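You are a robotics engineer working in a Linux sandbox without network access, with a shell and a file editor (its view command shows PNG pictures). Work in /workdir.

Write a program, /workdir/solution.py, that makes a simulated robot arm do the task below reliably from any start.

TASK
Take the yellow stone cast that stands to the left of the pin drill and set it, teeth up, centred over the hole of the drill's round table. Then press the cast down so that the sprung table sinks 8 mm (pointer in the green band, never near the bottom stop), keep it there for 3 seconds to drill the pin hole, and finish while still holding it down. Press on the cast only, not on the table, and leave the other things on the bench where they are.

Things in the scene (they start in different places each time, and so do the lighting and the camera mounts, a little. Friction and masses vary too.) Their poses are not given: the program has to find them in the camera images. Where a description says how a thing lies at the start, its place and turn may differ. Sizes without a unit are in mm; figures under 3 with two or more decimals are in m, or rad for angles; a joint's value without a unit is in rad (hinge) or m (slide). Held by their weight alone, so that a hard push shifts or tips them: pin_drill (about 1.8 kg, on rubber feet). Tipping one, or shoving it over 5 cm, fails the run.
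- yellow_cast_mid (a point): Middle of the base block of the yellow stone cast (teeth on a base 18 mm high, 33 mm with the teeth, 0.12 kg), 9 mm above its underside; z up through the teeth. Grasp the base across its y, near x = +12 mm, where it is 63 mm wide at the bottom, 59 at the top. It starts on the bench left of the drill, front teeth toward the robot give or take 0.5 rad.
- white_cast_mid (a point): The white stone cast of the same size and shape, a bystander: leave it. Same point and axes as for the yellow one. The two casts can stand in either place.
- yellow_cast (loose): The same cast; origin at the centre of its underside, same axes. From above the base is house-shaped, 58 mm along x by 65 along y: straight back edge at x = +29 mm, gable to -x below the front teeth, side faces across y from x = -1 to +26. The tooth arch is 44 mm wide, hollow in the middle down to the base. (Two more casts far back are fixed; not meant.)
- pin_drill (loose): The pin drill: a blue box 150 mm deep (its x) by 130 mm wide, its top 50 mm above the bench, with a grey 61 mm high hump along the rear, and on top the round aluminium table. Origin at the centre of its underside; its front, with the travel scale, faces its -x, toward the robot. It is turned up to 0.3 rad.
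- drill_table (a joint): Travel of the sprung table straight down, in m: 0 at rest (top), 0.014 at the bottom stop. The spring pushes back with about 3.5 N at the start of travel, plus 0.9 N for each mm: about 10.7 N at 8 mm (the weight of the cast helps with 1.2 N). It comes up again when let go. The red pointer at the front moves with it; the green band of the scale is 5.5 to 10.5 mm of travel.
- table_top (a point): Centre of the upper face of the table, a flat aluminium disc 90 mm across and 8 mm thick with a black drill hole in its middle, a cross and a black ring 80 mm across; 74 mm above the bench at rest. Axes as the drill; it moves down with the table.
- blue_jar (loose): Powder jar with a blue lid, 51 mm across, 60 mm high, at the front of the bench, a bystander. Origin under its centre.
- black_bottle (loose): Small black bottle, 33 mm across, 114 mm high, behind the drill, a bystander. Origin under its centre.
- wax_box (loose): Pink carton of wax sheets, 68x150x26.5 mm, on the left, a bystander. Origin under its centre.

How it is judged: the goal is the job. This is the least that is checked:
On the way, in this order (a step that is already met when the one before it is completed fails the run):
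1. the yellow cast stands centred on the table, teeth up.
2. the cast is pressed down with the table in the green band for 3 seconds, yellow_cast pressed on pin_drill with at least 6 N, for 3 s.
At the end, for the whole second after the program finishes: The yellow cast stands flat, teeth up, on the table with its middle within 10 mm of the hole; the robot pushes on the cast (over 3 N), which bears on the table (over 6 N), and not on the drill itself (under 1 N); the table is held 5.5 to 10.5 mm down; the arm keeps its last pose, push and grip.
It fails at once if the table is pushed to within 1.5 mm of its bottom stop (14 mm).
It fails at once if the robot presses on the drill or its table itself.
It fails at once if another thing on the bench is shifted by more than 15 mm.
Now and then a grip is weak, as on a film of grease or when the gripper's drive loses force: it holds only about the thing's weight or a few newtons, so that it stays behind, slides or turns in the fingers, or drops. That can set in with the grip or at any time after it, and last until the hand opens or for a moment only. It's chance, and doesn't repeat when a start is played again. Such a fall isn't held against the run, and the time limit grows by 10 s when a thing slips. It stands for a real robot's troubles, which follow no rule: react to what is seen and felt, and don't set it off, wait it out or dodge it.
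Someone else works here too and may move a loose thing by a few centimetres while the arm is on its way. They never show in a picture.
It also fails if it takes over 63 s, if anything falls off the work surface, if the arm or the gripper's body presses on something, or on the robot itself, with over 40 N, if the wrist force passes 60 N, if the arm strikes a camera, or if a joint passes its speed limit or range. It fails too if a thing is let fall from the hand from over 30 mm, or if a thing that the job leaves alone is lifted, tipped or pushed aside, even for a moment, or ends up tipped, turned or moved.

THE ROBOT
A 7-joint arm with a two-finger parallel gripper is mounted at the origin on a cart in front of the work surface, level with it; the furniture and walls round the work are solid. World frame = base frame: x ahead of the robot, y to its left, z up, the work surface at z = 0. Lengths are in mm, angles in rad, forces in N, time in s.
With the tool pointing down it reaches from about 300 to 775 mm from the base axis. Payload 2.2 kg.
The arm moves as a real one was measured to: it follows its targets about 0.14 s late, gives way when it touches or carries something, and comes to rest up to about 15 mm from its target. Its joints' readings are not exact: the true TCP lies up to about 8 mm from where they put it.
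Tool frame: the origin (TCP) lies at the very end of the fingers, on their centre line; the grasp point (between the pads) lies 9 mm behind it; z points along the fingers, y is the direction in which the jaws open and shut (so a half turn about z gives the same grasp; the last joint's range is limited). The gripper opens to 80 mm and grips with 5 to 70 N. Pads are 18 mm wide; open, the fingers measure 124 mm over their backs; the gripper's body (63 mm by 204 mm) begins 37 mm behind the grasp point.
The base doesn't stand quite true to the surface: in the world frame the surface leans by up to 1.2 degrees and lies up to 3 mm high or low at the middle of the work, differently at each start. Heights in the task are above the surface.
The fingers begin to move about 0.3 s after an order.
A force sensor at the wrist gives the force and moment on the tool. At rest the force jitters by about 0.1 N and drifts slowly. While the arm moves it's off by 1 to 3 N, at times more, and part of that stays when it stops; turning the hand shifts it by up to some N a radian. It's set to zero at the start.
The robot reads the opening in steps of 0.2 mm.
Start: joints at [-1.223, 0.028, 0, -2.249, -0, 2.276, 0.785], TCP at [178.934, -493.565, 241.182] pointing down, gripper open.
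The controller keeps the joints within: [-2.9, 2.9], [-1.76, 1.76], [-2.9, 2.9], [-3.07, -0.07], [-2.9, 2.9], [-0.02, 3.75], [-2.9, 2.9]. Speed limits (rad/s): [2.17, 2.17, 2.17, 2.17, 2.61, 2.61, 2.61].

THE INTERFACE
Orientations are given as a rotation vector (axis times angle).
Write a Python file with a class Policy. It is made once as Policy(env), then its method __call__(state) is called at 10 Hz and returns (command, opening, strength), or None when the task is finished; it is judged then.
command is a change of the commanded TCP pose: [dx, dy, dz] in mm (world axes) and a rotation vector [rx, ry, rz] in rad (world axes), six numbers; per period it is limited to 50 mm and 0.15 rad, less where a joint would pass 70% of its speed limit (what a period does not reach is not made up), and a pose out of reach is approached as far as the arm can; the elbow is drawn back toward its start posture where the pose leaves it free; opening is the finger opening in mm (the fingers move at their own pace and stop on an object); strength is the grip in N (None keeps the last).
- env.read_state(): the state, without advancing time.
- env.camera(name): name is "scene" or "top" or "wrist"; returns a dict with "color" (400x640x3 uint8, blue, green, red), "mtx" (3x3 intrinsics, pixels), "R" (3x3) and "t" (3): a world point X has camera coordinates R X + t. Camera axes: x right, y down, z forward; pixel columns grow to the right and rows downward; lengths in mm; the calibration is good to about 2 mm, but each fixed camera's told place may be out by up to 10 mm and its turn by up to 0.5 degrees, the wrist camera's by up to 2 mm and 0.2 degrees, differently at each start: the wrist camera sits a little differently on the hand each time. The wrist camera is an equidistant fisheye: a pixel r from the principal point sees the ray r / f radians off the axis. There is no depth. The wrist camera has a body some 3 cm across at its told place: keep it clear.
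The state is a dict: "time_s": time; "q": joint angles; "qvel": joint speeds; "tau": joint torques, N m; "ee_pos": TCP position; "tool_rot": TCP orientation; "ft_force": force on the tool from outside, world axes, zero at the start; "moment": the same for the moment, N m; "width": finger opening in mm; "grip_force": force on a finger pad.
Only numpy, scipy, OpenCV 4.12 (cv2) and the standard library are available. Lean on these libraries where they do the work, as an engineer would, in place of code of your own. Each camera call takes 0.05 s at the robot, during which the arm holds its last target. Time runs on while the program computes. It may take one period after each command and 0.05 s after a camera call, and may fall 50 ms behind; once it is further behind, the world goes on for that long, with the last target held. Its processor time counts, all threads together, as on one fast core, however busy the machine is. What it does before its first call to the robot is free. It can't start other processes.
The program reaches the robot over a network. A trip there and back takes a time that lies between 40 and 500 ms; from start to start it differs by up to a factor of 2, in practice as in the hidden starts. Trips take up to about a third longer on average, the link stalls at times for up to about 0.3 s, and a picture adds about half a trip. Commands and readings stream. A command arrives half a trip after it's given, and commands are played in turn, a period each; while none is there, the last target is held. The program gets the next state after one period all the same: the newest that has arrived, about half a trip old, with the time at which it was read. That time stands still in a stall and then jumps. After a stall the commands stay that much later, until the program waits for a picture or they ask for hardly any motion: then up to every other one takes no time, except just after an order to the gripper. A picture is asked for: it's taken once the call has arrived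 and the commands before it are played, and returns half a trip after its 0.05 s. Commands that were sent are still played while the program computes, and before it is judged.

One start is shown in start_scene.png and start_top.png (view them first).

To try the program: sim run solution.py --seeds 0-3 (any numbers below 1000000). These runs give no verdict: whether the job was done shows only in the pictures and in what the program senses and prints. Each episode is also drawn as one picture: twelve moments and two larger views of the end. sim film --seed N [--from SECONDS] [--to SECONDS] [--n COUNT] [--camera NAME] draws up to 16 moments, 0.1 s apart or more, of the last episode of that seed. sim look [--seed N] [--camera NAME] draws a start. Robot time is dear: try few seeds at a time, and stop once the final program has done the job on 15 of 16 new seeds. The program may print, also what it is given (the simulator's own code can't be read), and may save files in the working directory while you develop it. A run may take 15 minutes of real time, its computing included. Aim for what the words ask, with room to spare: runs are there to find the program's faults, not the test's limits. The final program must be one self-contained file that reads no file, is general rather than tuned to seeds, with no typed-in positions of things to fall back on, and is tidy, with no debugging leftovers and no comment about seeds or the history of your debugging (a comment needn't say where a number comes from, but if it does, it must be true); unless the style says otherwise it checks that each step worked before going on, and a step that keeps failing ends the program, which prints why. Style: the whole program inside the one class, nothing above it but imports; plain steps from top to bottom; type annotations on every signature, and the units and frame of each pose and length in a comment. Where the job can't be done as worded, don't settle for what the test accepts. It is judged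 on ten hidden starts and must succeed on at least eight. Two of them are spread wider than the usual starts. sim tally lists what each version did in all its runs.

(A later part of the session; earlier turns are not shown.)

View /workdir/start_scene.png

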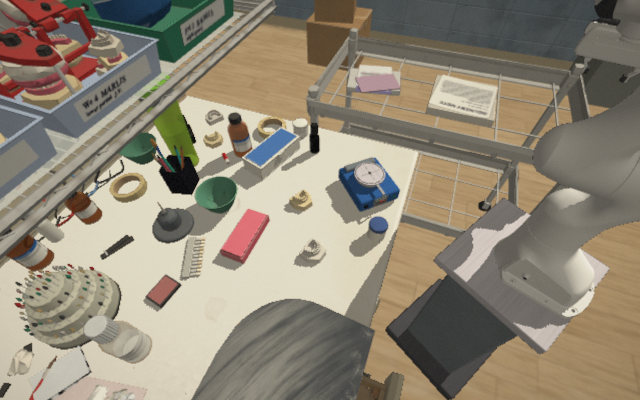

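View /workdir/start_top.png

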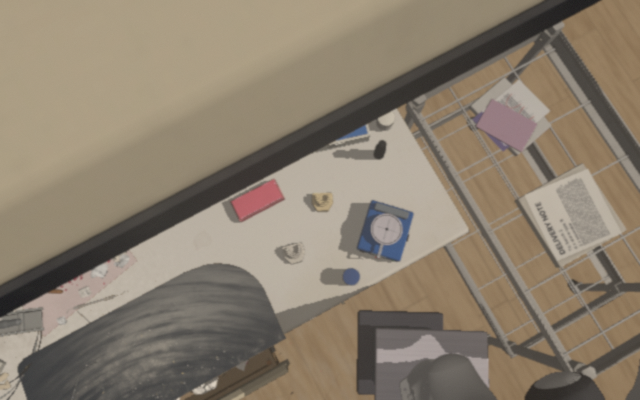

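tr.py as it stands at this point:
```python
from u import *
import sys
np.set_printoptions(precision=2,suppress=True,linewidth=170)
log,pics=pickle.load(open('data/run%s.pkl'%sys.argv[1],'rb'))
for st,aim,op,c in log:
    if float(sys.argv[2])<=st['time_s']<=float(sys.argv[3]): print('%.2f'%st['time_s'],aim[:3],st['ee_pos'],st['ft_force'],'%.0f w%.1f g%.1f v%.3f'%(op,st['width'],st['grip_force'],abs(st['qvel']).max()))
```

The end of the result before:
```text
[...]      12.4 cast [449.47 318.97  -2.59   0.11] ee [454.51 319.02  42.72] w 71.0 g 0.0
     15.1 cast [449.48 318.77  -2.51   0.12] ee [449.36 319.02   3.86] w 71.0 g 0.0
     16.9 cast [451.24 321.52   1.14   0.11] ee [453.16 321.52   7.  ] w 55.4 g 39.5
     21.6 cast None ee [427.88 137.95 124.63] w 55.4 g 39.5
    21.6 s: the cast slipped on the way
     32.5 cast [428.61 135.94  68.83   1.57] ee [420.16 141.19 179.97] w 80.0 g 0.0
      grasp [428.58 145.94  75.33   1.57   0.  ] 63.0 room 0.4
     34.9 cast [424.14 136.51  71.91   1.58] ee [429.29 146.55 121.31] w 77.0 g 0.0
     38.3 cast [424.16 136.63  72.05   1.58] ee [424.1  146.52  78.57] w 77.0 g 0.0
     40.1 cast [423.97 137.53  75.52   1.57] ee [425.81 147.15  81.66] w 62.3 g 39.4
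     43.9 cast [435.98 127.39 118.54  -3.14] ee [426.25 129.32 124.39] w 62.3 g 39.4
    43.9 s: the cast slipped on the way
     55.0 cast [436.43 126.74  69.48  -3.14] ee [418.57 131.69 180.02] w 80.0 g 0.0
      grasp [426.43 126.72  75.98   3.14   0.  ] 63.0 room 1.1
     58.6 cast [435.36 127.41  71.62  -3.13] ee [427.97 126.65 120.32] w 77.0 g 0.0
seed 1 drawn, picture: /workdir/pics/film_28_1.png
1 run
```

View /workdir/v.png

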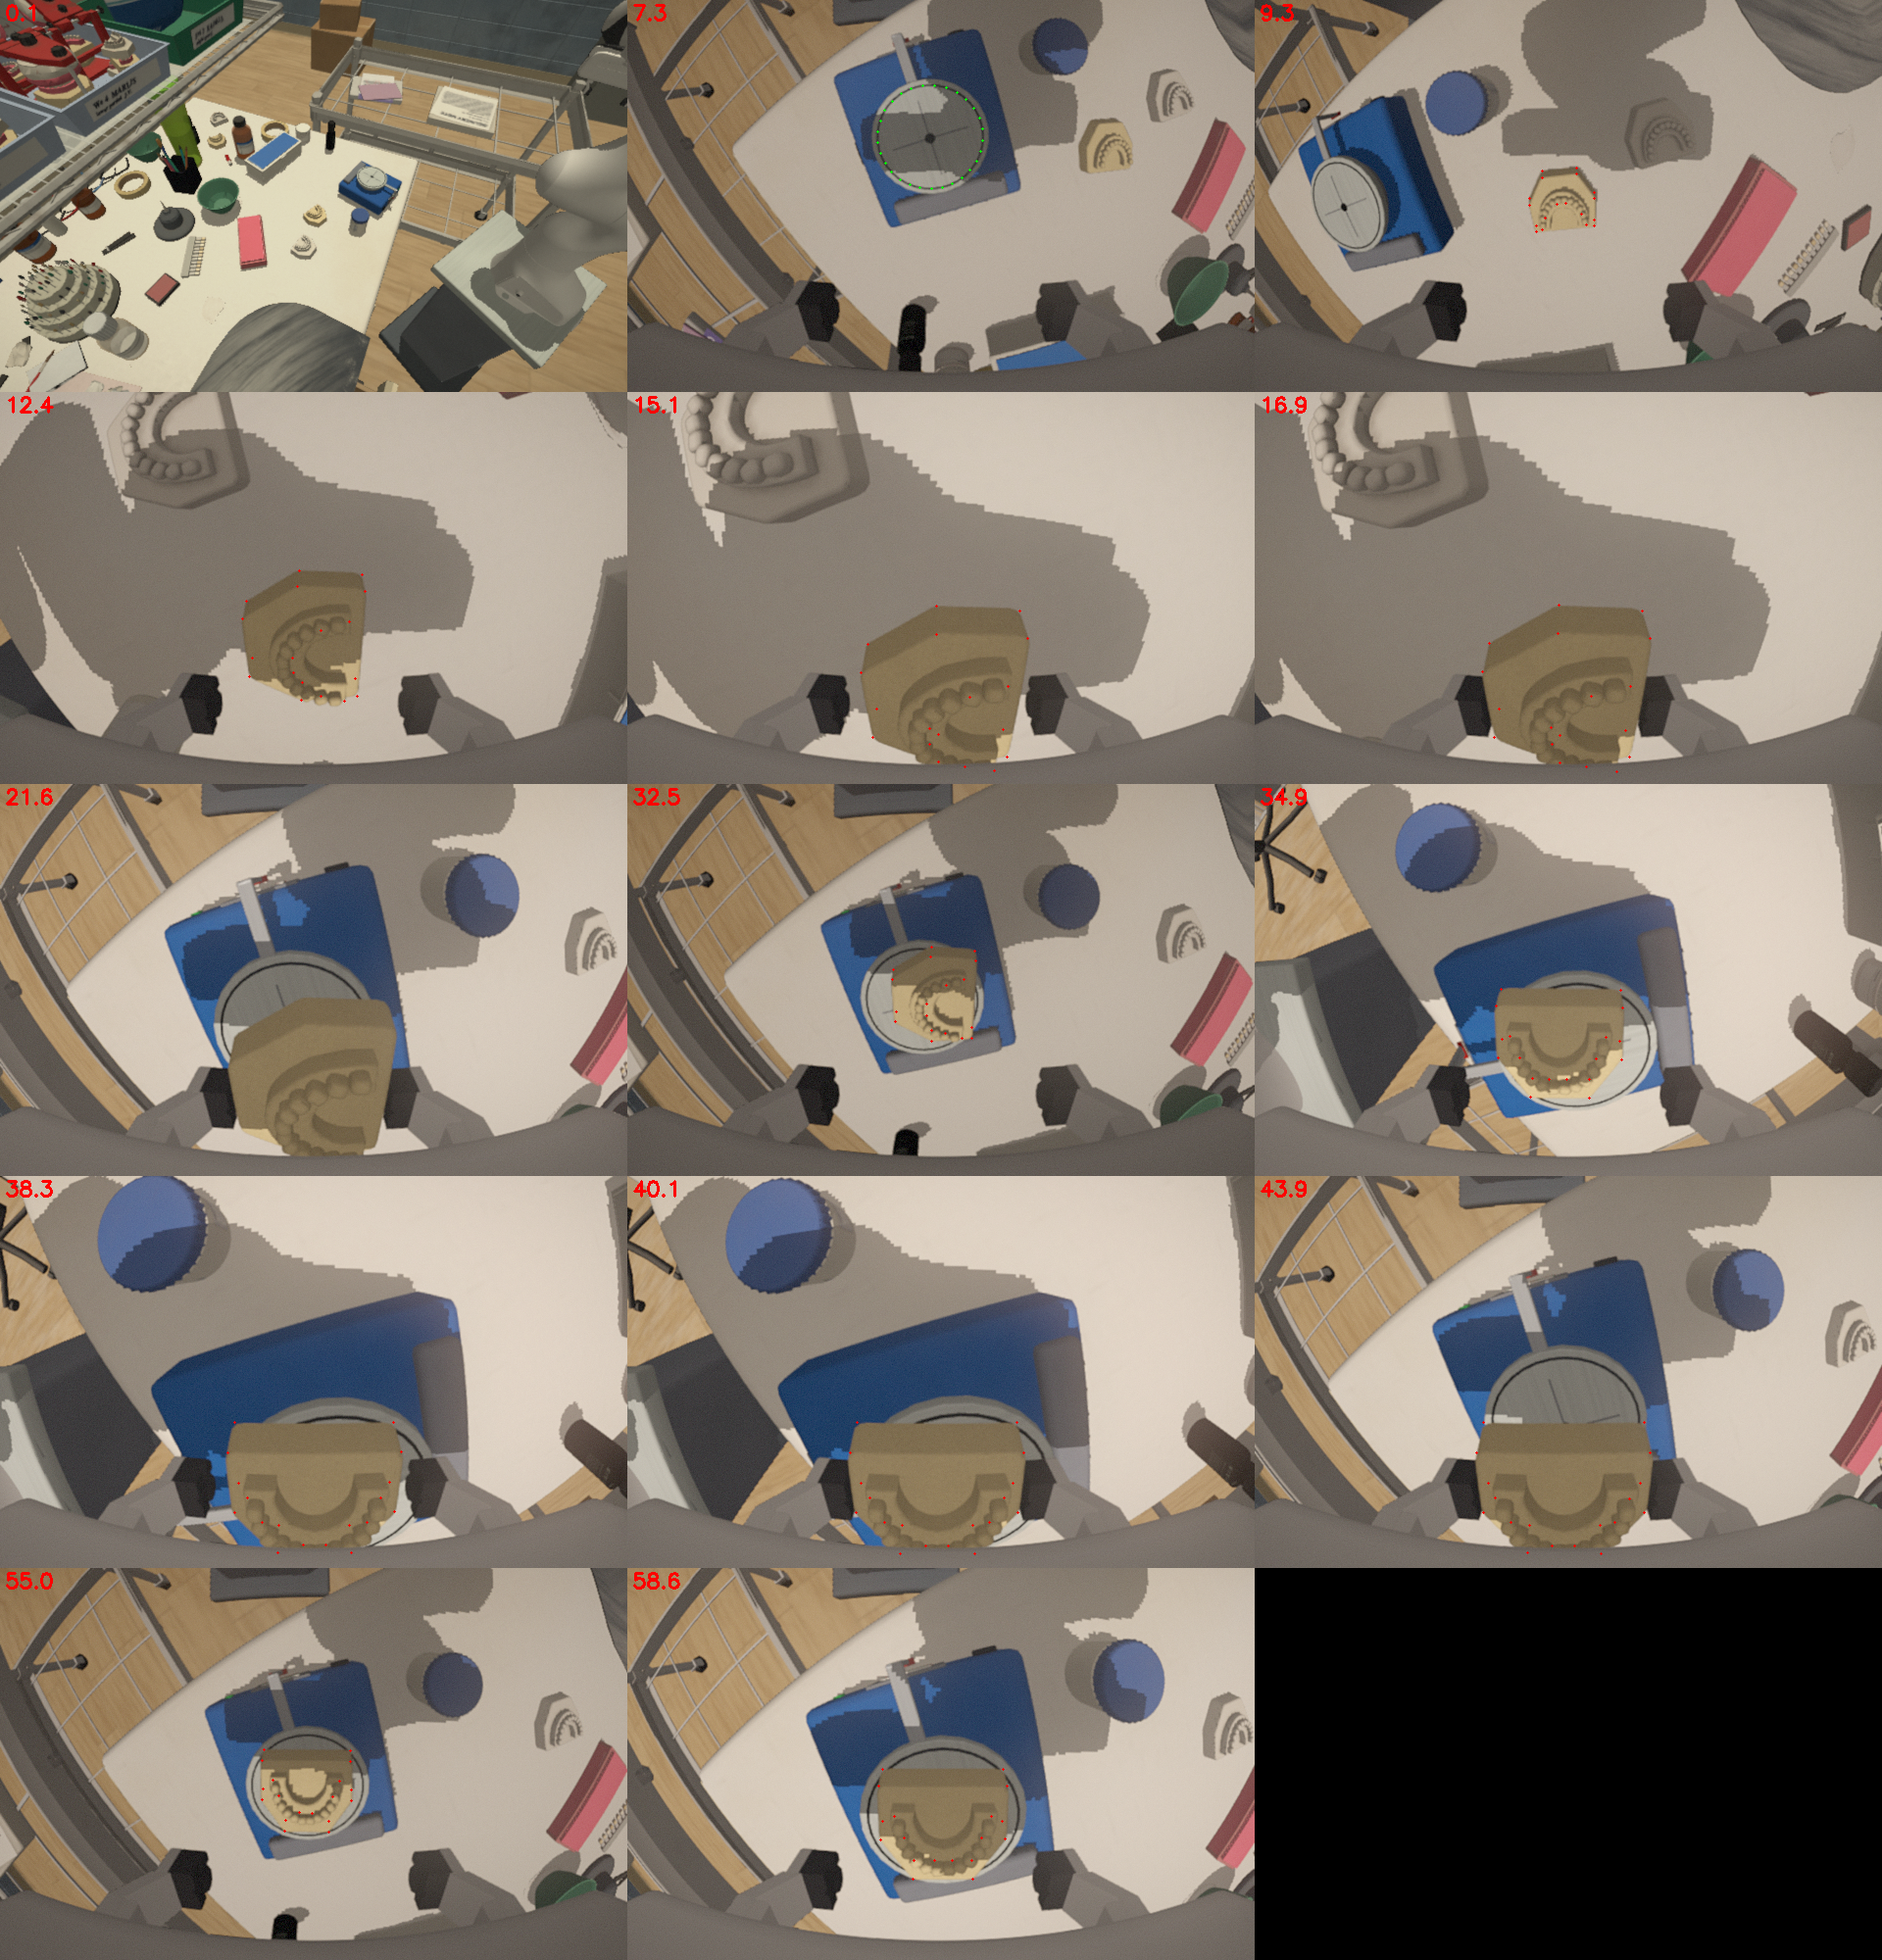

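```bash
cd /workdir; python3 tr.py 1 9 31
```

```text
9.02 [435. 325. 185.] [428.91 319.79 185.1 ] [-2.53  1.07 -0.47] 80 w80.0 g0.0 v0.064
9.12 [435.22 324.92 183.4 ] [428.99 321.72 184.55] [-2.44  0.84  0.08] 71 w80.0 g0.0 v0.024
9.43 [435.85 324.7  178.88] [430.42 320.76 184.62] [-2.65  1.04 -0.07] 71 w80.0 g0.0 v0.012
9.53 [436.83 324.36 171.85] [430.45 320.72 184.6 ] [-2.72  0.82  0.02] 71 w80.0 g0.0 v0.055
9.62 [438.11 323.91 162.73] [430.58 320.4  184.21] [-2.61  0.72  0.74] 71 w80.0 g0.0 v0.250
9.72 [439.61 323.39 151.95] [431.14 320.1  182.28] [-2.31  0.61  0.44] 71 w80.0 g0.0 v0.489
9.82 [441.29 322.8  139.91] [432.18 320.05 177.83] [-2.3   1.21  0.92] 71 w74.0 g0.0 v0.676
9.93 [443.08 322.17 127.03] [433.58 319.98 170.59] [-2.82  1.27  0.47] 71 w71.3 g0.0 v0.887
10.03 [444.94 321.53 113.74] [435.23 319.68 160.74] [-2.38  1.3   0.49] 71 w71.0 g0.0 v1.051
10.12 [446.79 320.88 100.45] [436.97 319.02 148.87] [-2.1   1.58  1.06] 71 w71.0 g0.0 v1.170
10.22 [448.58 320.25  87.58] [438.65 317.94 135.72] [-2.25  1.67  0.74] 71 w71.0 g0.0 v1.247
10.32 [450.26 319.66  75.54] [440.14 316.46 121.96] [-1.73  1.19  0.69] 71 w71.0 g0.0 v1.282
10.43 [451.77 319.14  64.75] [441.41 314.64 108.17] [-2.42  2.16  0.5 ] 71 w71.0 g0.0 v1.274
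10.53 [453.04 318.69  55.63] [442.65 313.07  94.94] [-2.58  1.56 -0.11] 71 w71.0 g0.0 v1.176
10.62 [454.02 318.35  48.61] [443.94 312.23  82.63] [-1.3   2.09 -0.91] 71 w71.0 g0.0 v1.053
10.72 [454.65 318.13  44.08] [445.39 311.78  71.39] [-2.21  2.47 -0.43] 71 w71.0 g0.0 v0.922
10.82 [454.87 318.05  42.48] [446.84 311.53  61.45] [-2.46  3.61  0.08] 71 w71.0 g0.0 v0.768
10.93 [454.87 318.05  42.48] [448.16 311.41  53.18] [-1.54  2.69 -0.06] 71 w71.0 g0.0 v0.586
11.03 [454.87 318.05  42.48] [449.28 311.42  47.03] [-1.91  2.75 -0.08] 71 w71.0 g0.0 v0.377
11.12 [454.87 318.05  42.48] [450.15 311.58  43.44] [-1.48  2.95 -0.49] 71 w71.0 g0.0 v0.190
11.22 [454.87 318.05  42.48] [450.78 311.87  42.33] [-1.79  2.71 -0.09] 71 w71.0 g0.0 v0.082
11.32 [454.87 318.05  42.48] [451.29 312.24  42.64] [-1.48  2.73  0.15] 71 w71.0 g0.0 v0.038
11.43 [454.87 318.05  42.48] [451.65 312.52  42.92] [-1.32  2.92 -0.  ] 71 w71.0 g0.0 v0.019
11.53 [454.87 318.05  42.48] [451.81 312.64  43.05] [-1.7   2.73 -0.11] 71 w71.0 g0.0 v0.032
11.62 [454.87 318.05  42.48] [452.17 312.9   43.31] [-1.69  2.62 -0.2 ] 71 w71.0 g0.0 v0.047
11.72 [454.87 318.05  42.48] [452.81 313.36  43.78] [-1.75  2.52  0.06] 71 w71.0 g0.0 v0.048
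11.82 [454.87 318.05  42.48] [453.54 313.89  44.31] [-1.64  2.68 -0.09] 71 w71.0 g0.0 v0.047
11.93 [454.87 318.05  42.48] [454.26 314.43  44.69] [-1.56  2.64  0.19] 71 w71.0 g0.0 v0.038
12.03 [454.87 318.05  42.48] [454.76 315.15  44.75] [-1.3   2.44 -0.06] 71 w71.0 g0.0 v0.035
12.12 [454.87 318.05  42.48] [454.93 316.14  44.46] [-1.25  2.53 -0.13] 71 w71.0 g0.0 v0.033
12.22 [453.47 318.29  42.48] [454.86 317.23  43.94] [-1.6   2.78  0.39] 71 w71.0 g0.0 v0.025
12.53 [450.87 318.73  42.48] [454.48 319.35  42.37] [-1.73  2.76  0.13] 71 w71.0 g0.0 v0.007
12.64 [449.47 318.97  42.48] [454.47 319.45  42.25] [-1.75  2.72  0.39] 71 w71.0 g0.0 v0.009
12.73 [449.47 318.97  38.24] [454.15 319.92  42.24] [-1.68  2.56  0.58] 71 w71.0 g0.0 v0.023
12.83 [449.47 318.97  34.24] [453.35 321.08  42.22] [-1.53  2.72  0.07] 71 w71.0 g0.0 v0.026
12.93 [449.47 318.97  30.24] [452.48 322.35  42.07] [-1.41  3.07  0.32] 71 w71.0 g0.0 v0.022
13.03 [449.47 318.97  26.24] [451.83 323.13  40.76] [-1.48  2.91  0.69] 71 w71.0 g0.0 v0.050
13.14 [449.47 318.97  22.24] [451.13 323.24  37.39] [-1.48  3.24  0.77] 71 w71.0 g0.0 v0.086
13.23 [449.47 318.97  18.24] [450.46 322.9   33.43] [-1.19  2.97  0.37] 71 w71.0 g0.0 v0.096
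13.33 [449.47 318.97  14.24] [449.69 322.3   28.71] [-1.25  3.15  0.18] 71 w71.0 g0.0 v0.101
13.43 [449.47 318.97  10.94] [449.02 321.54  24.11] [-1.67  3.06  0.18] 71 w71.0 g0.0 v0.094
13.53 [449.47 318.97   8.63] [448.48 320.72  19.87] [-1.62  3.02  0.28] 71 w71.0 g0.0 v0.088
13.63 [449.47 318.97   7.02] [448.   319.9   15.96] [-1.6   2.58 -0.16] 71 w71.0 g0.0 v0.079
13.74 [449.47 318.97   5.88] [447.51 319.09  12.18] [-1.18  2.78  0.25] 71 w71.0 g0.0 v0.069
13.83 [449.47 318.97   5.09] [447.14 318.55   9.57] [-1.13  2.74 -0.32] 71 w71.0 g0.0 v0.052
13.93 [449.47 318.97   4.54] [446.82 318.13   7.5 ] [-1.67  3.15 -0.03] 71 w71.0 g0.0 v0.035
14.03 [449.47 318.97   4.15] [446.61 317.91   6.2 ] [-1.47  3.16 -0.13] 71 w71.0 g0.0 v0.023
14.13 [449.47 318.97   4.  ] [446.59 317.89   5.49] [-1.75  3.08  0.02] 71 w71.0 g0.0 v0.012
14.23 [449.47 318.97   3.85] [446.8  318.07   5.13] [-1.48  2.96  0.29] 71 w71.0 g0.0 v0.013
14.33 [449.47 318.97   3.7 ] [447.17 318.29   4.92] [-1.62  2.61  0.18] 71 w71.0 g0.0 v0.017
14.43 [449.47 318.97   3.55] [447.64 318.5    4.76] [-1.65  3.   -0.16] 71 w71.0 g0.0 v0.019
14.53 [449.47 318.97   3.4 ] [448.11 318.66   4.61] [-1.82  2.92  0.04] 71 w71.0 g0.0 v0.017
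14.63 [449.47 318.97   3.91] [448.54 318.79   4.44] [-1.46  2.66 -0.05] 71 w71.0 g0.0 v0.020
14.73 [449.47 318.97   3.91] [448.88 318.89   4.26] [-1.81  3.2   0.11] 71 w71.0 g0.0 v0.017
14.83 [449.47 318.97   3.91] [449.14 318.96   4.08] [-1.6   3.    0.13] 71 w71.0 g0.0 v0.011
14.93 [449.47 318.97   3.91] [449.27 319.01   3.94] [-1.85  3.18  0.14] 32 w71.0 g0.0 v0.010
15.24 [449.47 318.97   3.91] [449.38 319.01   3.86] [-1.55  3.11  0.1 ] 32 w71.0 g0.0 v0.003
15.34 [449.47 318.97   3.91] [449.39 319.01   3.87] [-1.54  2.94 -0.09] 32 w71.0 g0.0 v0.004
15.44 [449.47 318.97   3.91] [449.38 319.03   3.86] [-1.56  2.84  0.39] 32 w71.0 g0.0 v0.006
15.54 [449.47 318.97   3.91] [449.37 319.03   3.86] [-1.65  2.84  0.11] 32 w71.0 g0.0 v0.007
15.64 [449.47 318.97   3.91] [449.38 319.01   3.85] [-1.84  2.89  0.09] 32 w64.8 g0.0 v0.007
15.74 [449.47 318.97   3.91] [449.54 318.99   3.89] [-1.86  3.07 -1.01] 32 w55.6 g39.8 v0.007
15.84 [449.47 318.97   3.91] [449.55 318.98   3.86] [-1.96  2.66  0.33] 32 w55.4 g39.6 v0.006
15.94 [449.47 318.97   3.91] [449.55 318.97   3.85] [-1.97  2.69  0.72] 32 w55.4 g39.6 v0.008
16.04 [449.47 318.97   6.41] [449.56 318.97   3.85] [-2.31  2.76  0.54] 32 w55.4 g39.6 v0.006
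16.14 [449.47 318.97  11.91] [449.56 318.97   3.85] [-2.29  2.71  0.71] 32 w55.4 g39.7 v0.005
16.24 [449.47 318.97  17.41] [449.58 318.98   3.86] [-2.58  2.6   0.94] 32 w55.4 g39.6 v0.007
16.34 [449.47 318.97  19.91] [449.67 319.03   3.92] [-1.83  2.76 -1.41] 32 w55.4 g39.5 v0.006
16.44 [449.47 318.97  19.91] [450.1  319.36   4.22] [-1.95  2.82 -1.41] 32 w55.4 g39.5 v0.017
16.54 [449.47 318.97  19.91] [451.24 320.18   5.01] [-2.07  2.79 -1.19] 32 w55.4 g39.5 v0.029
16.64 [449.47 318.97  19.91] [452.4  321.02   5.99] [-1.31  2.94 -1.2 ] 32 w55.4 g39.5 v0.016
16.74 [449.47 318.97  22.36] [452.99 321.44   6.7 ] [-1.57  3.08 -1.04] 32 w55.4 g39.5 v0.008
17.05 [449.47 318.97  29.06] [453.18 321.49   7.  ] [-1.84  2.77 -1.19] 32 w55.4 g39.5 v0.002
17.15 [449.47 318.97  39.08] [453.22 321.52   7.08] [-1.67  2.88 -1.49] 32 w55.4 g39.5 v0.004
17.25 [449.47 318.97  51.47] [453.66 321.85   8.07] [-1.77  2.83 -1.93] 32 w55.4 g39.5 v0.039
17.35 [449.47 318.97  65.28] [454.48 322.51  11.43] [-1.65  2.65 -2.83] 32 w55.4 g39.5 v0.108
17.45 [449.47 318.97  79.56] [455.62 323.5   18.46] [-1.78  3.08 -1.6 ] 32 w55.4 g39.5 v0.197
17.55 [449.47 318.97  93.37] [457.2  324.91  29.39] [-1.49  3.24 -2.55] 32 w55.4 g39.5 v0.270
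17.65 [449.47 318.97 105.76] [458.98 326.48  43.33] [-1.98  2.46 -1.87] 32 w55.4 g39.5 v0.316
17.75 [449.47 318.97 115.78] [460.6  327.91  58.84] [-1.58  3.11 -0.96] 32 w55.4 g39.5 v0.335
17.85 [449.47 318.97 122.48] [461.55 328.82  74.32] [-0.89  3.08 -1.11] 32 w55.4 g39.5 v0.327
17.95 [449.47 318.97 124.93] [461.68 329.07  88.48] [-1.55  3.09 -1.44] 32 w55.4 g39.5 v0.296
18.05 [449.22 316.94 124.93] [461.26 328.89 100.26] [-1.26  3.18 -0.89] 32 w55.4 g39.5 v0.236
18.15 [448.53 311.22 124.93] [460.61 328.47 108.79] [-1.4   2.94 -0.98] 32 w55.4 g39.5 v0.164
18.25 [447.46 302.33 124.93] [459.95 327.87 113.58] [-1.25  2.79 -0.49] 32 w55.4 g39.5 v0.084
18.35 [446.07 290.8  124.93] [459.25 326.4  114.72] [-1.19  3.23 -0.79] 32 w55.4 g39.5 v0.076
18.45 [444.42 277.15 124.93] [457.92 322.9  113.4 ] [-2.19  3.82 -1.08] 32 w55.4 g39.5 v0.468
18.55 [442.58 261.92 124.93] [456.7  316.06 111.55] [-2.12  3.62 -0.91] 32 w55.4 g39.5 v0.807
18.65 [440.61 245.63 124.93] [456.01 305.58 110.37] [-1.85  3.54 -1.76] 32 w55.4 g39.5 v1.083
18.75 [438.58 228.82 124.93] [455.84 292.31 110.09] [-1.93  3.02 -0.44] 32 w55.4 g39.5 v1.299
18.85 [436.55 212.   124.93] [455.35 276.98 110.27] [-1.32  3.73 -0.88] 32 w55.4 g39.5 v1.464
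18.95 [434.58 195.72 124.93] [454.19 260.32 110.59] [-1.66  2.74 -1.69] 32 w55.4 g39.5 v1.574
19.05 [432.74 180.49 124.93] [452.45 242.98 110.92] [-2.42  2.72 -1.65] 32 w55.4 g39.5 v1.625
19.15 [431.09 166.84 124.93] [450.36 225.49 111.21] [-2.52  1.09 -2.44] 32 w55.4 g39.5 v1.631
19.25 [429.7  155.31 124.93] [448.1  208.34 111.47] [-1.58  1.47 -0.74] 32 w55.4 g39.5 v1.583
19.35 [428.62 146.42 124.93] [445.81 192.05 111.72] [-2.66  1.56 -1.74] 32 w55.4 g39.5 v1.485
19.45 [427.93 140.7  124.93] [443.58 177.24 111.96] [-2.39  0.5  -0.95] 32 w55.4 g39.5 v1.328
19.55 [427.69 138.67 124.93] [441.41 164.68 112.21] [-2.44  0.88 -1.64] 32 w55.4 g39.5 v1.111
19.65 [427.69 138.67 124.93] [439.42 154.85 112.46] [-2.96  0.55 -1.13] 32 w55.4 g39.5 v0.844
19.74 [427.69 138.67 124.93] [437.87 148.6  112.71] [-2.72  0.07 -1.25] 32 w55.4 g39.5 v0.546
19.85 [427.69 138.67 124.93] [436.5  144.94 113.01] [-2.5   0.44 -1.43] 32 w55.4 g39.5 v0.226
19.95 [427.69 138.67 124.93] [435.72 144.4  113.22] [-2.49  0.95 -1.25] 32 w55.4 g39.5 v0.076
20.05 [427.69 138.67 124.93] [435.56 144.34 113.29] [-2.62  1.2  -1.39] 32 w55.4 g39.5 v0.030
20.15 [427.69 138.67 124.93] [435.59 144.35 113.33] [-2.51  0.82 -1.57] 32 w55.4 g39.5 v0.024
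20.25 [427.69 138.67 124.93] [435.34 144.24 113.82] [-2.1   1.02 -1.58] 32 w55.4 g39.5 v0.047
20.35 [427.69 138.67 124.93] [434.45 143.88 115.19] [-2.12  0.94 -1.72] 32 w55.4 g39.5 v0.084
20.45 [427.69 138.67 124.93] [433.07 143.34 117.36] [-1.89  1.11 -1.99] 32 w55.4 g39.5 v0.113
20.55 [427.69 138.67 124.93] [431.41 142.69 119.92] [-2.41  0.76 -1.31] 32 w55.4 g39.5 v0.114
20.65 [427.69 138.67 124.93] [430.03 142.15 122.  ] [-2.5   0.71 -1.42] 32 w55.4 g39.5 v0.075
20.75 [427.69 138.67 124.93] [429.16 141.82 123.08] [-2.6   0.61 -1.26] 32 w55.4 g39.5 v0.031
20.85 [427.69 138.67 124.93] [428.74 141.65 123.3 ] [-2.63  0.69 -1.35] 32 w55.4 g39.5 v0.020
20.95 [427.69 138.67 124.93] [428.54 141.49 123.15] [-2.52  0.52 -1.52] 32 w55.4 g39.5 v0.034
21.05 [427.69 138.67 124.93] [428.35 141.18 123.03] [-2.39  0.84 -1.39] 32 w55.4 g39.5 v0.040
21.15 [427.69 138.67 124.93] [428.23 140.55 123.1 ] [-2.37  0.79 -1.84] 32 w55.4 g39.5 v0.042
21.25 [427.69 138.67 124.93] [428.16 139.74 123.39] [-2.12  0.82 -1.62] 32 w55.4 g39.5 v0.035
21.35 [427.69 138.67 124.93] [428.08 138.95 123.81] [-2.59  1.09 -1.45] 32 w55.4 g39.5 v0.030
21.71 [427.69 138.67 124.93] [427.76 137.85 124.8 ] [-2.53  1.02 -1.25] 32 w55.4 g39.5 v0.003
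21.81 [427.69 138.67 124.93] [427.73 137.84 124.78] [-2.36  0.71 -1.15] 32 w55.4 g39.5 v0.003
21.92 [427.69 138.67 121.26] [427.72 137.79 124.76] [-2.41  1.11 -1.22] 32 w55.4 g39.5 v0.002
22.01 [427.69 138.67 117.76] [427.75 137.69 124.76] [-2.23  1.03 -1.42] 32 w55.4 g39.5 v0.002
22.11 [427.69 138.67 114.26] [427.79 137.54 124.7 ] [-2.3   1.2  -1.35] 32 w55.4 g39.5 v0.027
22.21 [427.69 138.67 110.76] [427.46 137.24 124.17] [-2.17  1.04 -1.3 ] 32 w55.4 g39.5 v0.058
22.31 [427.69 138.67 107.26] [426.56 136.76 123.12] [-2.18  0.85 -1.47] 32 w55.4 g39.5 v0.076
22.41 [427.69 138.67 103.76] [425.37 136.26 121.85] [-2.51  1.01 -1.35] 32 w55.4 g39.5 v0.077
22.51 [427.69 138.67 100.26] [424.21 135.89 120.5 ] [-2.59  0.76 -1.02] 32 w55.4 g39.5 v0.078
22.61 [427.69 138.67  96.76] [423.45 135.78 118.6 ] [-2.43  1.01 -0.79] 32 w55.4 g39.5 v0.079
22.71 [427.69 138.67  93.61] [423.2  135.9  115.87] [-2.34  0.85 -1.14] 32 w55.4 g39.5 v0.089
22.81 [427.69 138.67  91.41] [423.   136.01 112.34] [-2.18  1.09 -0.99] 32 w55.4 g39.5 v0.106
22.91 [427.69 138.67  89.87] [422.64 136.04 108.37] [-2.17  1.11 -1.13] 32 w55.4 g39.5 v0.110
23.01 [427.69 138.67  88.78] [422.19 136.   104.52] [-2.32  1.04 -1.03] 32 w55.4 g39.5 v0.098
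23.11 [427.69 138.67  88.03] [421.72 135.93 101.31] [-2.58  1.16 -1.56] 32 w55.4 g39.5 v0.073
23.21 [427.69 138.67  87.5 ] [421.44 135.91  99.04] [-2.23  1.04 -1.38] 32 w55.4 g39.5 v0.053
23.31 [427.69 138.67  87.13] [421.72 136.1   97.79] [-2.45  0.58 -1.34] 32 w55.4 g39.5 v0.040
23.41 [427.69 138.67  86.98] [422.52 136.49  97.22] [-2.61  0.75 -1.09] 32 w55.4 g39.5 v0.034
23.51 [427.69 138.67  86.83] [423.56 136.98  96.93] [-2.39  0.91 -1.16] 32 w55.4 g39.5 v0.036
23.61 [427.69 138.67  86.68] [424.6  137.45  96.67] [-2.52  0.95 -1.31] 32 w55.4 g39.5 v0.035
23.71 [427.69 138.67  86.53] [425.53 137.85  96.4 ] [-2.23  0.85 -1.36] 32 w55.4 g39.5 v0.029
23.81 [427.69 138.67  86.38] [426.3  138.17  96.14] [-2.42  0.66 -1.21] 32 w55.4 g39.5 v0.021
23.91 [427.69 138.67  86.23] [426.91 138.4   95.91] [-2.53  0.88 -1.33] 32 w55.4 g39.5 v0.019
24.01 [427.69 138.67  86.08] [427.37 138.57  95.7 ] [-2.55  0.97 -1.17] 32 w55.4 g39.5 v0.015
24.11 [427.69 138.67  85.93] [427.7  138.68  95.51] [-2.53  0.96 -1.6 ] 32 w55.4 g39.5 v0.012
24.21 [427.69 138.67  85.78] [427.91 138.75  95.33] [-2.7   0.78 -1.28] 32 w55.4 g39.5 v0.008
24.31 [427.69 138.67  85.63] [428.02 138.79  95.16] [-2.55  0.88 -1.29] 32 w55.4 g39.5 v0.008
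24.41 [427.69 138.67  85.48] [428.07 138.8   95.  ] [-2.64  0.92 -1.47] 32 w55.4 g39.5 v0.007
24.51 [427.69 138.67  85.33] [428.06 138.79  94.85] [-2.4   1.06 -1.39] 32 w55.4 g39.5 v0.009
24.61 [427.69 138.67  85.18] [428.03 138.78  94.7 ] [-2.35  0.85 -1.13] 32 w55.4 g39.5 v0.008
24.71 [427.69 138.67  85.03] [427.98 138.75  94.56] [-2.67  0.91 -1.55] 32 w55.4 g39.5 v0.006
24.81 [427.69 138.67  84.88] [427.91 138.72  94.41] [-2.25  1.02 -1.22] 32 w55.4 g39.5 v0.005
24.91 [427.69 138.67  84.73] [427.85 138.69  94.28] [-2.51  0.89 -1.43] 32 w55.4 g39.5 v0.003
25.01 [427.69 138.67  84.58] [427.79 138.67  94.14] [-2.18  0.77 -1.23] 32 w55.4 g39.5 v0.004
25.11 [427.69 138.67  84.43] [427.73 138.65  94.01] [-2.35  0.93 -1.19] 32 w55.4 g39.5 v0.004
25.21 [427.69 138.67  84.28] [427.69 138.62  93.87] [-2.47  0.91 -1.01] 32 w55.4 g39.5 v0.004
25.31 [427.69 138.67  84.13] [427.64 138.6   93.74] [-2.19  0.84 -1.2 ] 32 w55.4 g39.5 v0.005
25.41 [427.69 138.67  83.98] [427.6  138.58  93.61] [-2.44  0.97 -1.46] 32 w55.4 g39.5 v0.002
25.51 [427.69 138.67  83.83] [427.57 138.57  93.48] [-2.13  1.31 -1.26] 32 w55.4 g39.5 v0.005
25.61 [427.69 138.67  83.68] [427.54 138.55  93.35] [-2.44  1.18 -1.11] 32 w55.4 g39.5 v0.005
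25.71 [427.69 138.67  83.53] [427.51 138.54  93.23] [-2.13  1.14 -1.27] 32 w55.4 g39.5 v0.004
25.81 [427.69 138.67  83.38] [427.49 138.52  93.1 ] [-2.56  1.16 -1.1 ] 32 w55.4 g39.5 v0.003
25.91 [427.69 138.67  83.23] [427.46 138.51  92.98] [-2.39  1.03 -1.32] 32 w55.4 g39.5 v0.004
26.01 [427.69 138.67  83.08] [427.47 138.51  92.86] [-2.39  1.22 -1.35] 32 w55.4 g39.5 v0.006
26.11 [427.69 138.67  82.93] [427.51 138.51  92.73] [-2.43  0.9  -1.21] 32 w55.4 g39.5 v0.008
26.21 [427.69 138.67  82.78] [427.57 138.53  92.59] [-2.08  1.12 -1.33] 32 w55.4 g39.5 v0.008
26.31 [427.69 138.67  82.63] [427.63 138.55  92.44] [-2.36  0.87 -1.34] 32 w55.4 g39.5 v0.009
26.41 [427.69 138.67  82.48] [427.69 138.57  92.28] [-2.45  0.93 -1.38] 32 w55.4 g39.5 v0.007
26.51 [427.69 138.67  82.33] [427.73 138.58  92.12] [-2.64  1.1  -1.28] 32 w55.4 g39.5 v0.008
26.61 [427.69 138.67  82.18] [427.77 138.6   91.97] [-2.58  0.89 -1.61] 32 w55.4 g39.5 v0.007
26.71 [427.69 138.67  82.03] [427.8  138.61  91.82] [-2.7   0.77 -1.23] 32 w55.4 g39.5 v0.006
26.81 [427.69 138.67  81.88] [427.83 138.62  91.68] [-2.27  0.72 -1.11] 32 w55.4 g39.5 v0.004
26.91 [427.69 138.67  81.73] [427.84 138.62  91.53] [-2.36  0.73 -1.18] 32 w55.4 g39.5 v0.005
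27.01 [427.69 138.67  81.58] [427.85 138.63  91.39] [-2.49  1.02 -1.22] 32 w55.4 g39.5 v0.004
27.11 [427.69 138.67  81.43] [427.85 138.63  91.24] [-2.54  0.68 -1.23] 32 w55.4 g39.5 v0.003
27.21 [427.69 138.67  81.28] [427.86 138.63  91.09] [-2.48  0.61 -1.51] 32 w55.4 g39.5 v0.003
27.31 [427.69 138.67  81.13] [427.85 138.62  90.95] [-2.35  0.65 -1.51] 32 w55.4 g39.5 v0.006
27.41 [427.69 138.67  80.98] [427.85 138.62  90.8 ] [-2.54  0.99 -1.26] 32 w55.4 g39.5 v0.005
27.51 [427.69 138.67  80.83] [427.84 138.62  90.65] [-2.21  0.81 -1.2 ] 32 w55.4 g39.5 v0.006
27.61 [427.69 138.67  80.68] [427.83 138.62  90.51] [-2.24  0.86 -1.35] 32 w55.4 g39.5 v0.004
27.71 [427.69 138.67  80.53] [427.83 138.61  90.36] [-2.29  0.88 -1.37] 32 w55.4 g39.5 v0.007
27.81 [427.69 138.67  80.38] [427.82 138.61  90.21] [-2.51  1.1  -1.19] 32 w55.4 g39.5 v0.006
27.91 [427.69 138.67  80.23] [427.81 138.61  90.06] [-2.48  0.99 -1.35] 32 w55.4 g39.5 v0.005
28.01 [427.69 138.67  80.08] [427.8  138.61  89.92] [-2.4   0.99 -1.24] 32 w55.4 g39.5 v0.005
28.11 [427.69 138.67  79.93] [427.79 138.6   89.77] [-2.44  0.79 -1.13] 32 w55.4 g39.5 v0.005
28.21 [427.69 138.67  79.78] [427.78 138.6   89.62] [-2.16  1.06 -1.12] 32 w55.4 g39.5 v0.003
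28.32 [427.69 138.67  79.63] [427.77 138.6   89.46] [-2.12  0.75 -1.21] 32 w55.4 g39.5 v0.005
28.41 [427.69 138.67  79.48] [427.76 138.6   89.33] [-2.12  0.88 -1.38] 32 w55.4 g39.5 v0.006
28.51 [427.69 138.67  79.33] [427.75 138.59  89.18] [-2.28  0.7  -1.12] 32 w55.4 g39.5 v0.003
28.61 [427.69 138.67  79.18] [427.74 138.59  89.03] [-2.24  0.61 -1.1 ] 32 w55.4 g39.5 v0.005
28.71 [427.69 138.67  79.03] [427.73 138.59  88.89] [-2.35  0.89 -1.54] 32 w55.4 g39.5 v0.004
28.81 [427.69 138.67  78.88] [427.72 138.58  88.74] [-2.24  0.56 -1.28] 32 w55.4 g39.5 v0.003
28.91 [427.69 138.67  78.73] [427.71 138.58  88.59] [-2.39  0.7  -1.31] 32 w55.4 g39.5 v0.006
29.01 [427.69 138.67  78.58] [427.7  138.58  88.44] [-2.29  1.08 -1.19] 32 w55.4 g39.5 v0.005
29.11 [427.69 138.67  78.43] [427.69 138.58  88.29] [-2.31  0.99 -1.36] 32 w55.4 g39.5 v0.004
29.21 [427.69 138.67  78.28] [427.68 138.58  88.14] [-2.15  0.99 -1.33] 32 w55.4 g39.5 v0.004
29.31 [427.69 138.67  78.13] [427.68 138.57  88.  ] [-2.38  0.8  -1.15] 32 w55.4 g39.5 v0.006
29.41 [427.69 138.67  77.98] [427.66 138.57  87.85] [-2.47  1.14 -1.37] 32 w55.4 g39.5 v0.005
29.51 [427.69 138.67  77.83] [427.65 138.57  87.7 ] [-2.26  1.07 -1.23] 32 w55.4 g39.5 v0.005
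29.61 [427.69 138.67  86.93] [427.64 138.56  87.55] [-2.21  0.94 -1.12] 80 w55.4 g39.5 v0.005
29.71 [427.69 138.67  86.93] [427.63 138.56  87.4 ] [-2.16  0.98 -1.17] 80 w55.4 g39.5 v0.004
29.81 [427.69 138.67  86.93] [427.62 138.56  87.26] [-2.56  0.96 -1.26] 80 w55.4 g39.5 v0.003
29.91 [427.69 138.67  86.93] [427.6  138.55  87.16] [-2.21  0.91 -1.24] 80 w55.4 g39.5 v0.003
30.01 [427.69 138.67  86.93] [427.6  138.55  87.12] [-2.36  1.11 -1.06] 80 w55.4 g39.5 v0.004
30.11 [427.69 138.67  86.93] [427.92 138.65  87.29] [-2.69  0.81  0.3 ] 80 w61.0 g0.0 v0.011
30.21 [427.69 138.67  86.93] [428.6  138.87  87.7 ] [-2.41  1.16 -0.2 ] 80 w70.4 g0.0 v0.013
30.31 [427.69 138.67  86.93] [428.99 138.99  87.93] [-2.62  1.    0.07] 80 w78.3 g0.0 v0.005
30.41 [427.69 138.67  89.04] [429.08 139.02  87.99] [-2.52  1.13  0.11] 80 w79.8 g0.0 v0.002
30.51 [427.69 138.67  94.46] [429.08 139.02  87.99] [-2.29  0.96 -0.16] 80 w80.0 g0.0 v0.003
30.61 [427.69 138.67 101.89] [429.11 139.03  88.  ] [-2.6   1.4   0.17] 80 w80.0 g0.0 v0.002
30.71 [427.69 138.67 109.97] [429.55 139.18  88.27] [-2.78  1.09  0.11] 80 w80.0 g0.0 v0.017
30.81 [427.69 138.67 117.4 ] [430.97 139.67  89.15] [-2.83  0.54  0.29] 80 w80.0 g0.0 v0.042
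30.91 [427.69 138.67 122.83] [433.21 140.39  91.06] [-2.13  0.82 -0.44] 80 w80.0 g0.0 v0.069
```

```bash
cd /workdir; python3 tr.py 1 4 7.4 | awk 'NR%3==0'; cat > fit2.py <<'E'
exec(open('fitshape.py').read().split("log,pics")[0])
exec("def mis"+open('fitshape.py').read().split("def mis")[1].split("def f(x)")[0])
log,pics=pickle.load(open('data/run1.pkl','rb'))
V=[]
for p in pics:
    q=p.get('cast')
    if q is None: continue
    view,pts=P.plan_view(p,np.r_[q[:2],q[2]+9],60,.25)
    y=P.tints(cv2.GaussianBlur(view,(0,0),1.5),P.white(p['color']))[0]
    k=max(cv2.findContours((y>.11).astype('u1'),0,1)[0],key=cv2.contourArea)
    o=pts[k[::4,0,1],k[::4,0,0],:2];e=p['eye']-[0,0,q[2]]
    V.append((e,o,np.r_[q[:2],0,q[3]]));print(round(p['st']['time_s'],1),e[2].round(),np.median(y[y>.11]))
def model(s):
    xf,wf,xm,wm,xb,wb,k,tx,ty,ux,uy,vx=s
    b=np.array([(xf,wf),(xm,wm),(xb,wb)])
    h=np.vstack([np.c_[b,[0]*3],np.c_[b*k,[18]*3],[[tx,ty,31],[ux,uy,31],[vx,4,31]]])
    return np.vstack([h,h*(1,-1,1)])
def f(x):
    s=x[:12];r=[mis(model(s),x[12+4*i:16+4*i],e,o) for i,(e,o,q) in enumerate(V)]
    return np.r_[np.concatenate(r),30*(s[0]+s[4]),100*(s[3]-32.6),.5*(s[7:]-[19,20.5,8,17,-4])]
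r=least_squares(f,np.r_[[-28.5,16.8,-1.8,32.6,28.5,30.4,.945,19,20.5,8,17,-4],np.concatenate([v[2] for v in V])],loss='cauchy',f_scale=.4,x_scale='jac')
print(r.x[:12],np.percentile(abs(r.fun),[50,75,95]));print(r.x[12:].reshape(-1,4)-[v[2] for v in V])
E
python3 fit2.py
```

```text
4.25 [473.57 119.12 211.34] [450.52  86.7  214.04] [-2.64  0.83 -0.25] 80 w80.0 g0.0 v0.523
4.55 [479.58 131.63 210.74] [464.97 114.   211.77] [-1.77  1.4   0.41] 80 w80.0 g0.0 v0.341
4.85 [480.   132.5  210.69] [473.24 129.83 210.02] [-2.02  1.12  0.19] 80 w80.0 g0.0 v0.114
5.15 [480.   132.5  210.69] [475.1  132.94 209.51] [-2.51  0.83  0.37] 80 w80.0 g0.0 v0.057
5.45 [480.   132.5  210.69] [475.25 132.48 209.54] [-2.64  0.83  0.01] 80 w80.0 g0.0 v0.056
5.75 [480.   132.5  210.69] [475.22 132.62 209.55] [-2.49  1.11  0.12] 80 w80.0 g0.0 v0.050
6.05 [480.   132.5  210.69] [475.22 132.61 209.56] [-2.51  1.22  0.11] 80 w80.0 g0.0 v0.043
6.35 [480.   132.5  210.69] [475.22 132.63 209.57] [-2.54  0.76 -0.06] 80 w80.0 g0.0 v0.039
6.65 [480.   132.5  210.69] [475.21 132.64 209.57] [-2.7   1.08  0.15] 80 w80.0 g0.0 v0.037
6.96 [480.   132.5  210.69] [475.21 132.66 209.58] [-2.71  1.15  0.23] 80 w80.0 g0.0 v0.031
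9.3 287.0 0.19669724
12.4 139.0 0.21855068
15.1 99.0 0.22463322
16.9 99.0 0.22580671
32.5 203.0 0.20215988
34.9 142.0 0.2181263
38.3 99.0 0.22962952
40.1 99.0 0.22975016
43.9 99.0 0.22572088
55.0 203.0 0.20067406
58.6 141.0 0.21470404
[-28.17  16.87  -1.08  32.6   28.17  30.24   0.96  17.8   14.47   7.96  14.42  -4.  ] [0.22 0.44 3.34]
[[-1.24  0.08  2.69 -0.  ]
 [-0.03  0.35  0.19  0.  ]
 [-0.05  0.42  0.7  -0.01]
 [-0.04  0.41  0.58 -0.  ]
 [-1.02  0.04  1.56 -0.  ]
 [-0.06  0.14 -0.03 -0.01]
 [-0.04  0.33  0.39 -0.  ]
 [ 0.03  0.33  0.46  0.  ]
 [-0.42 -0.03  0.52  0.01]
 [-1.    0.08  1.35  0.  ]
 [-0.44  0.04  0.31  0.  ]]
```

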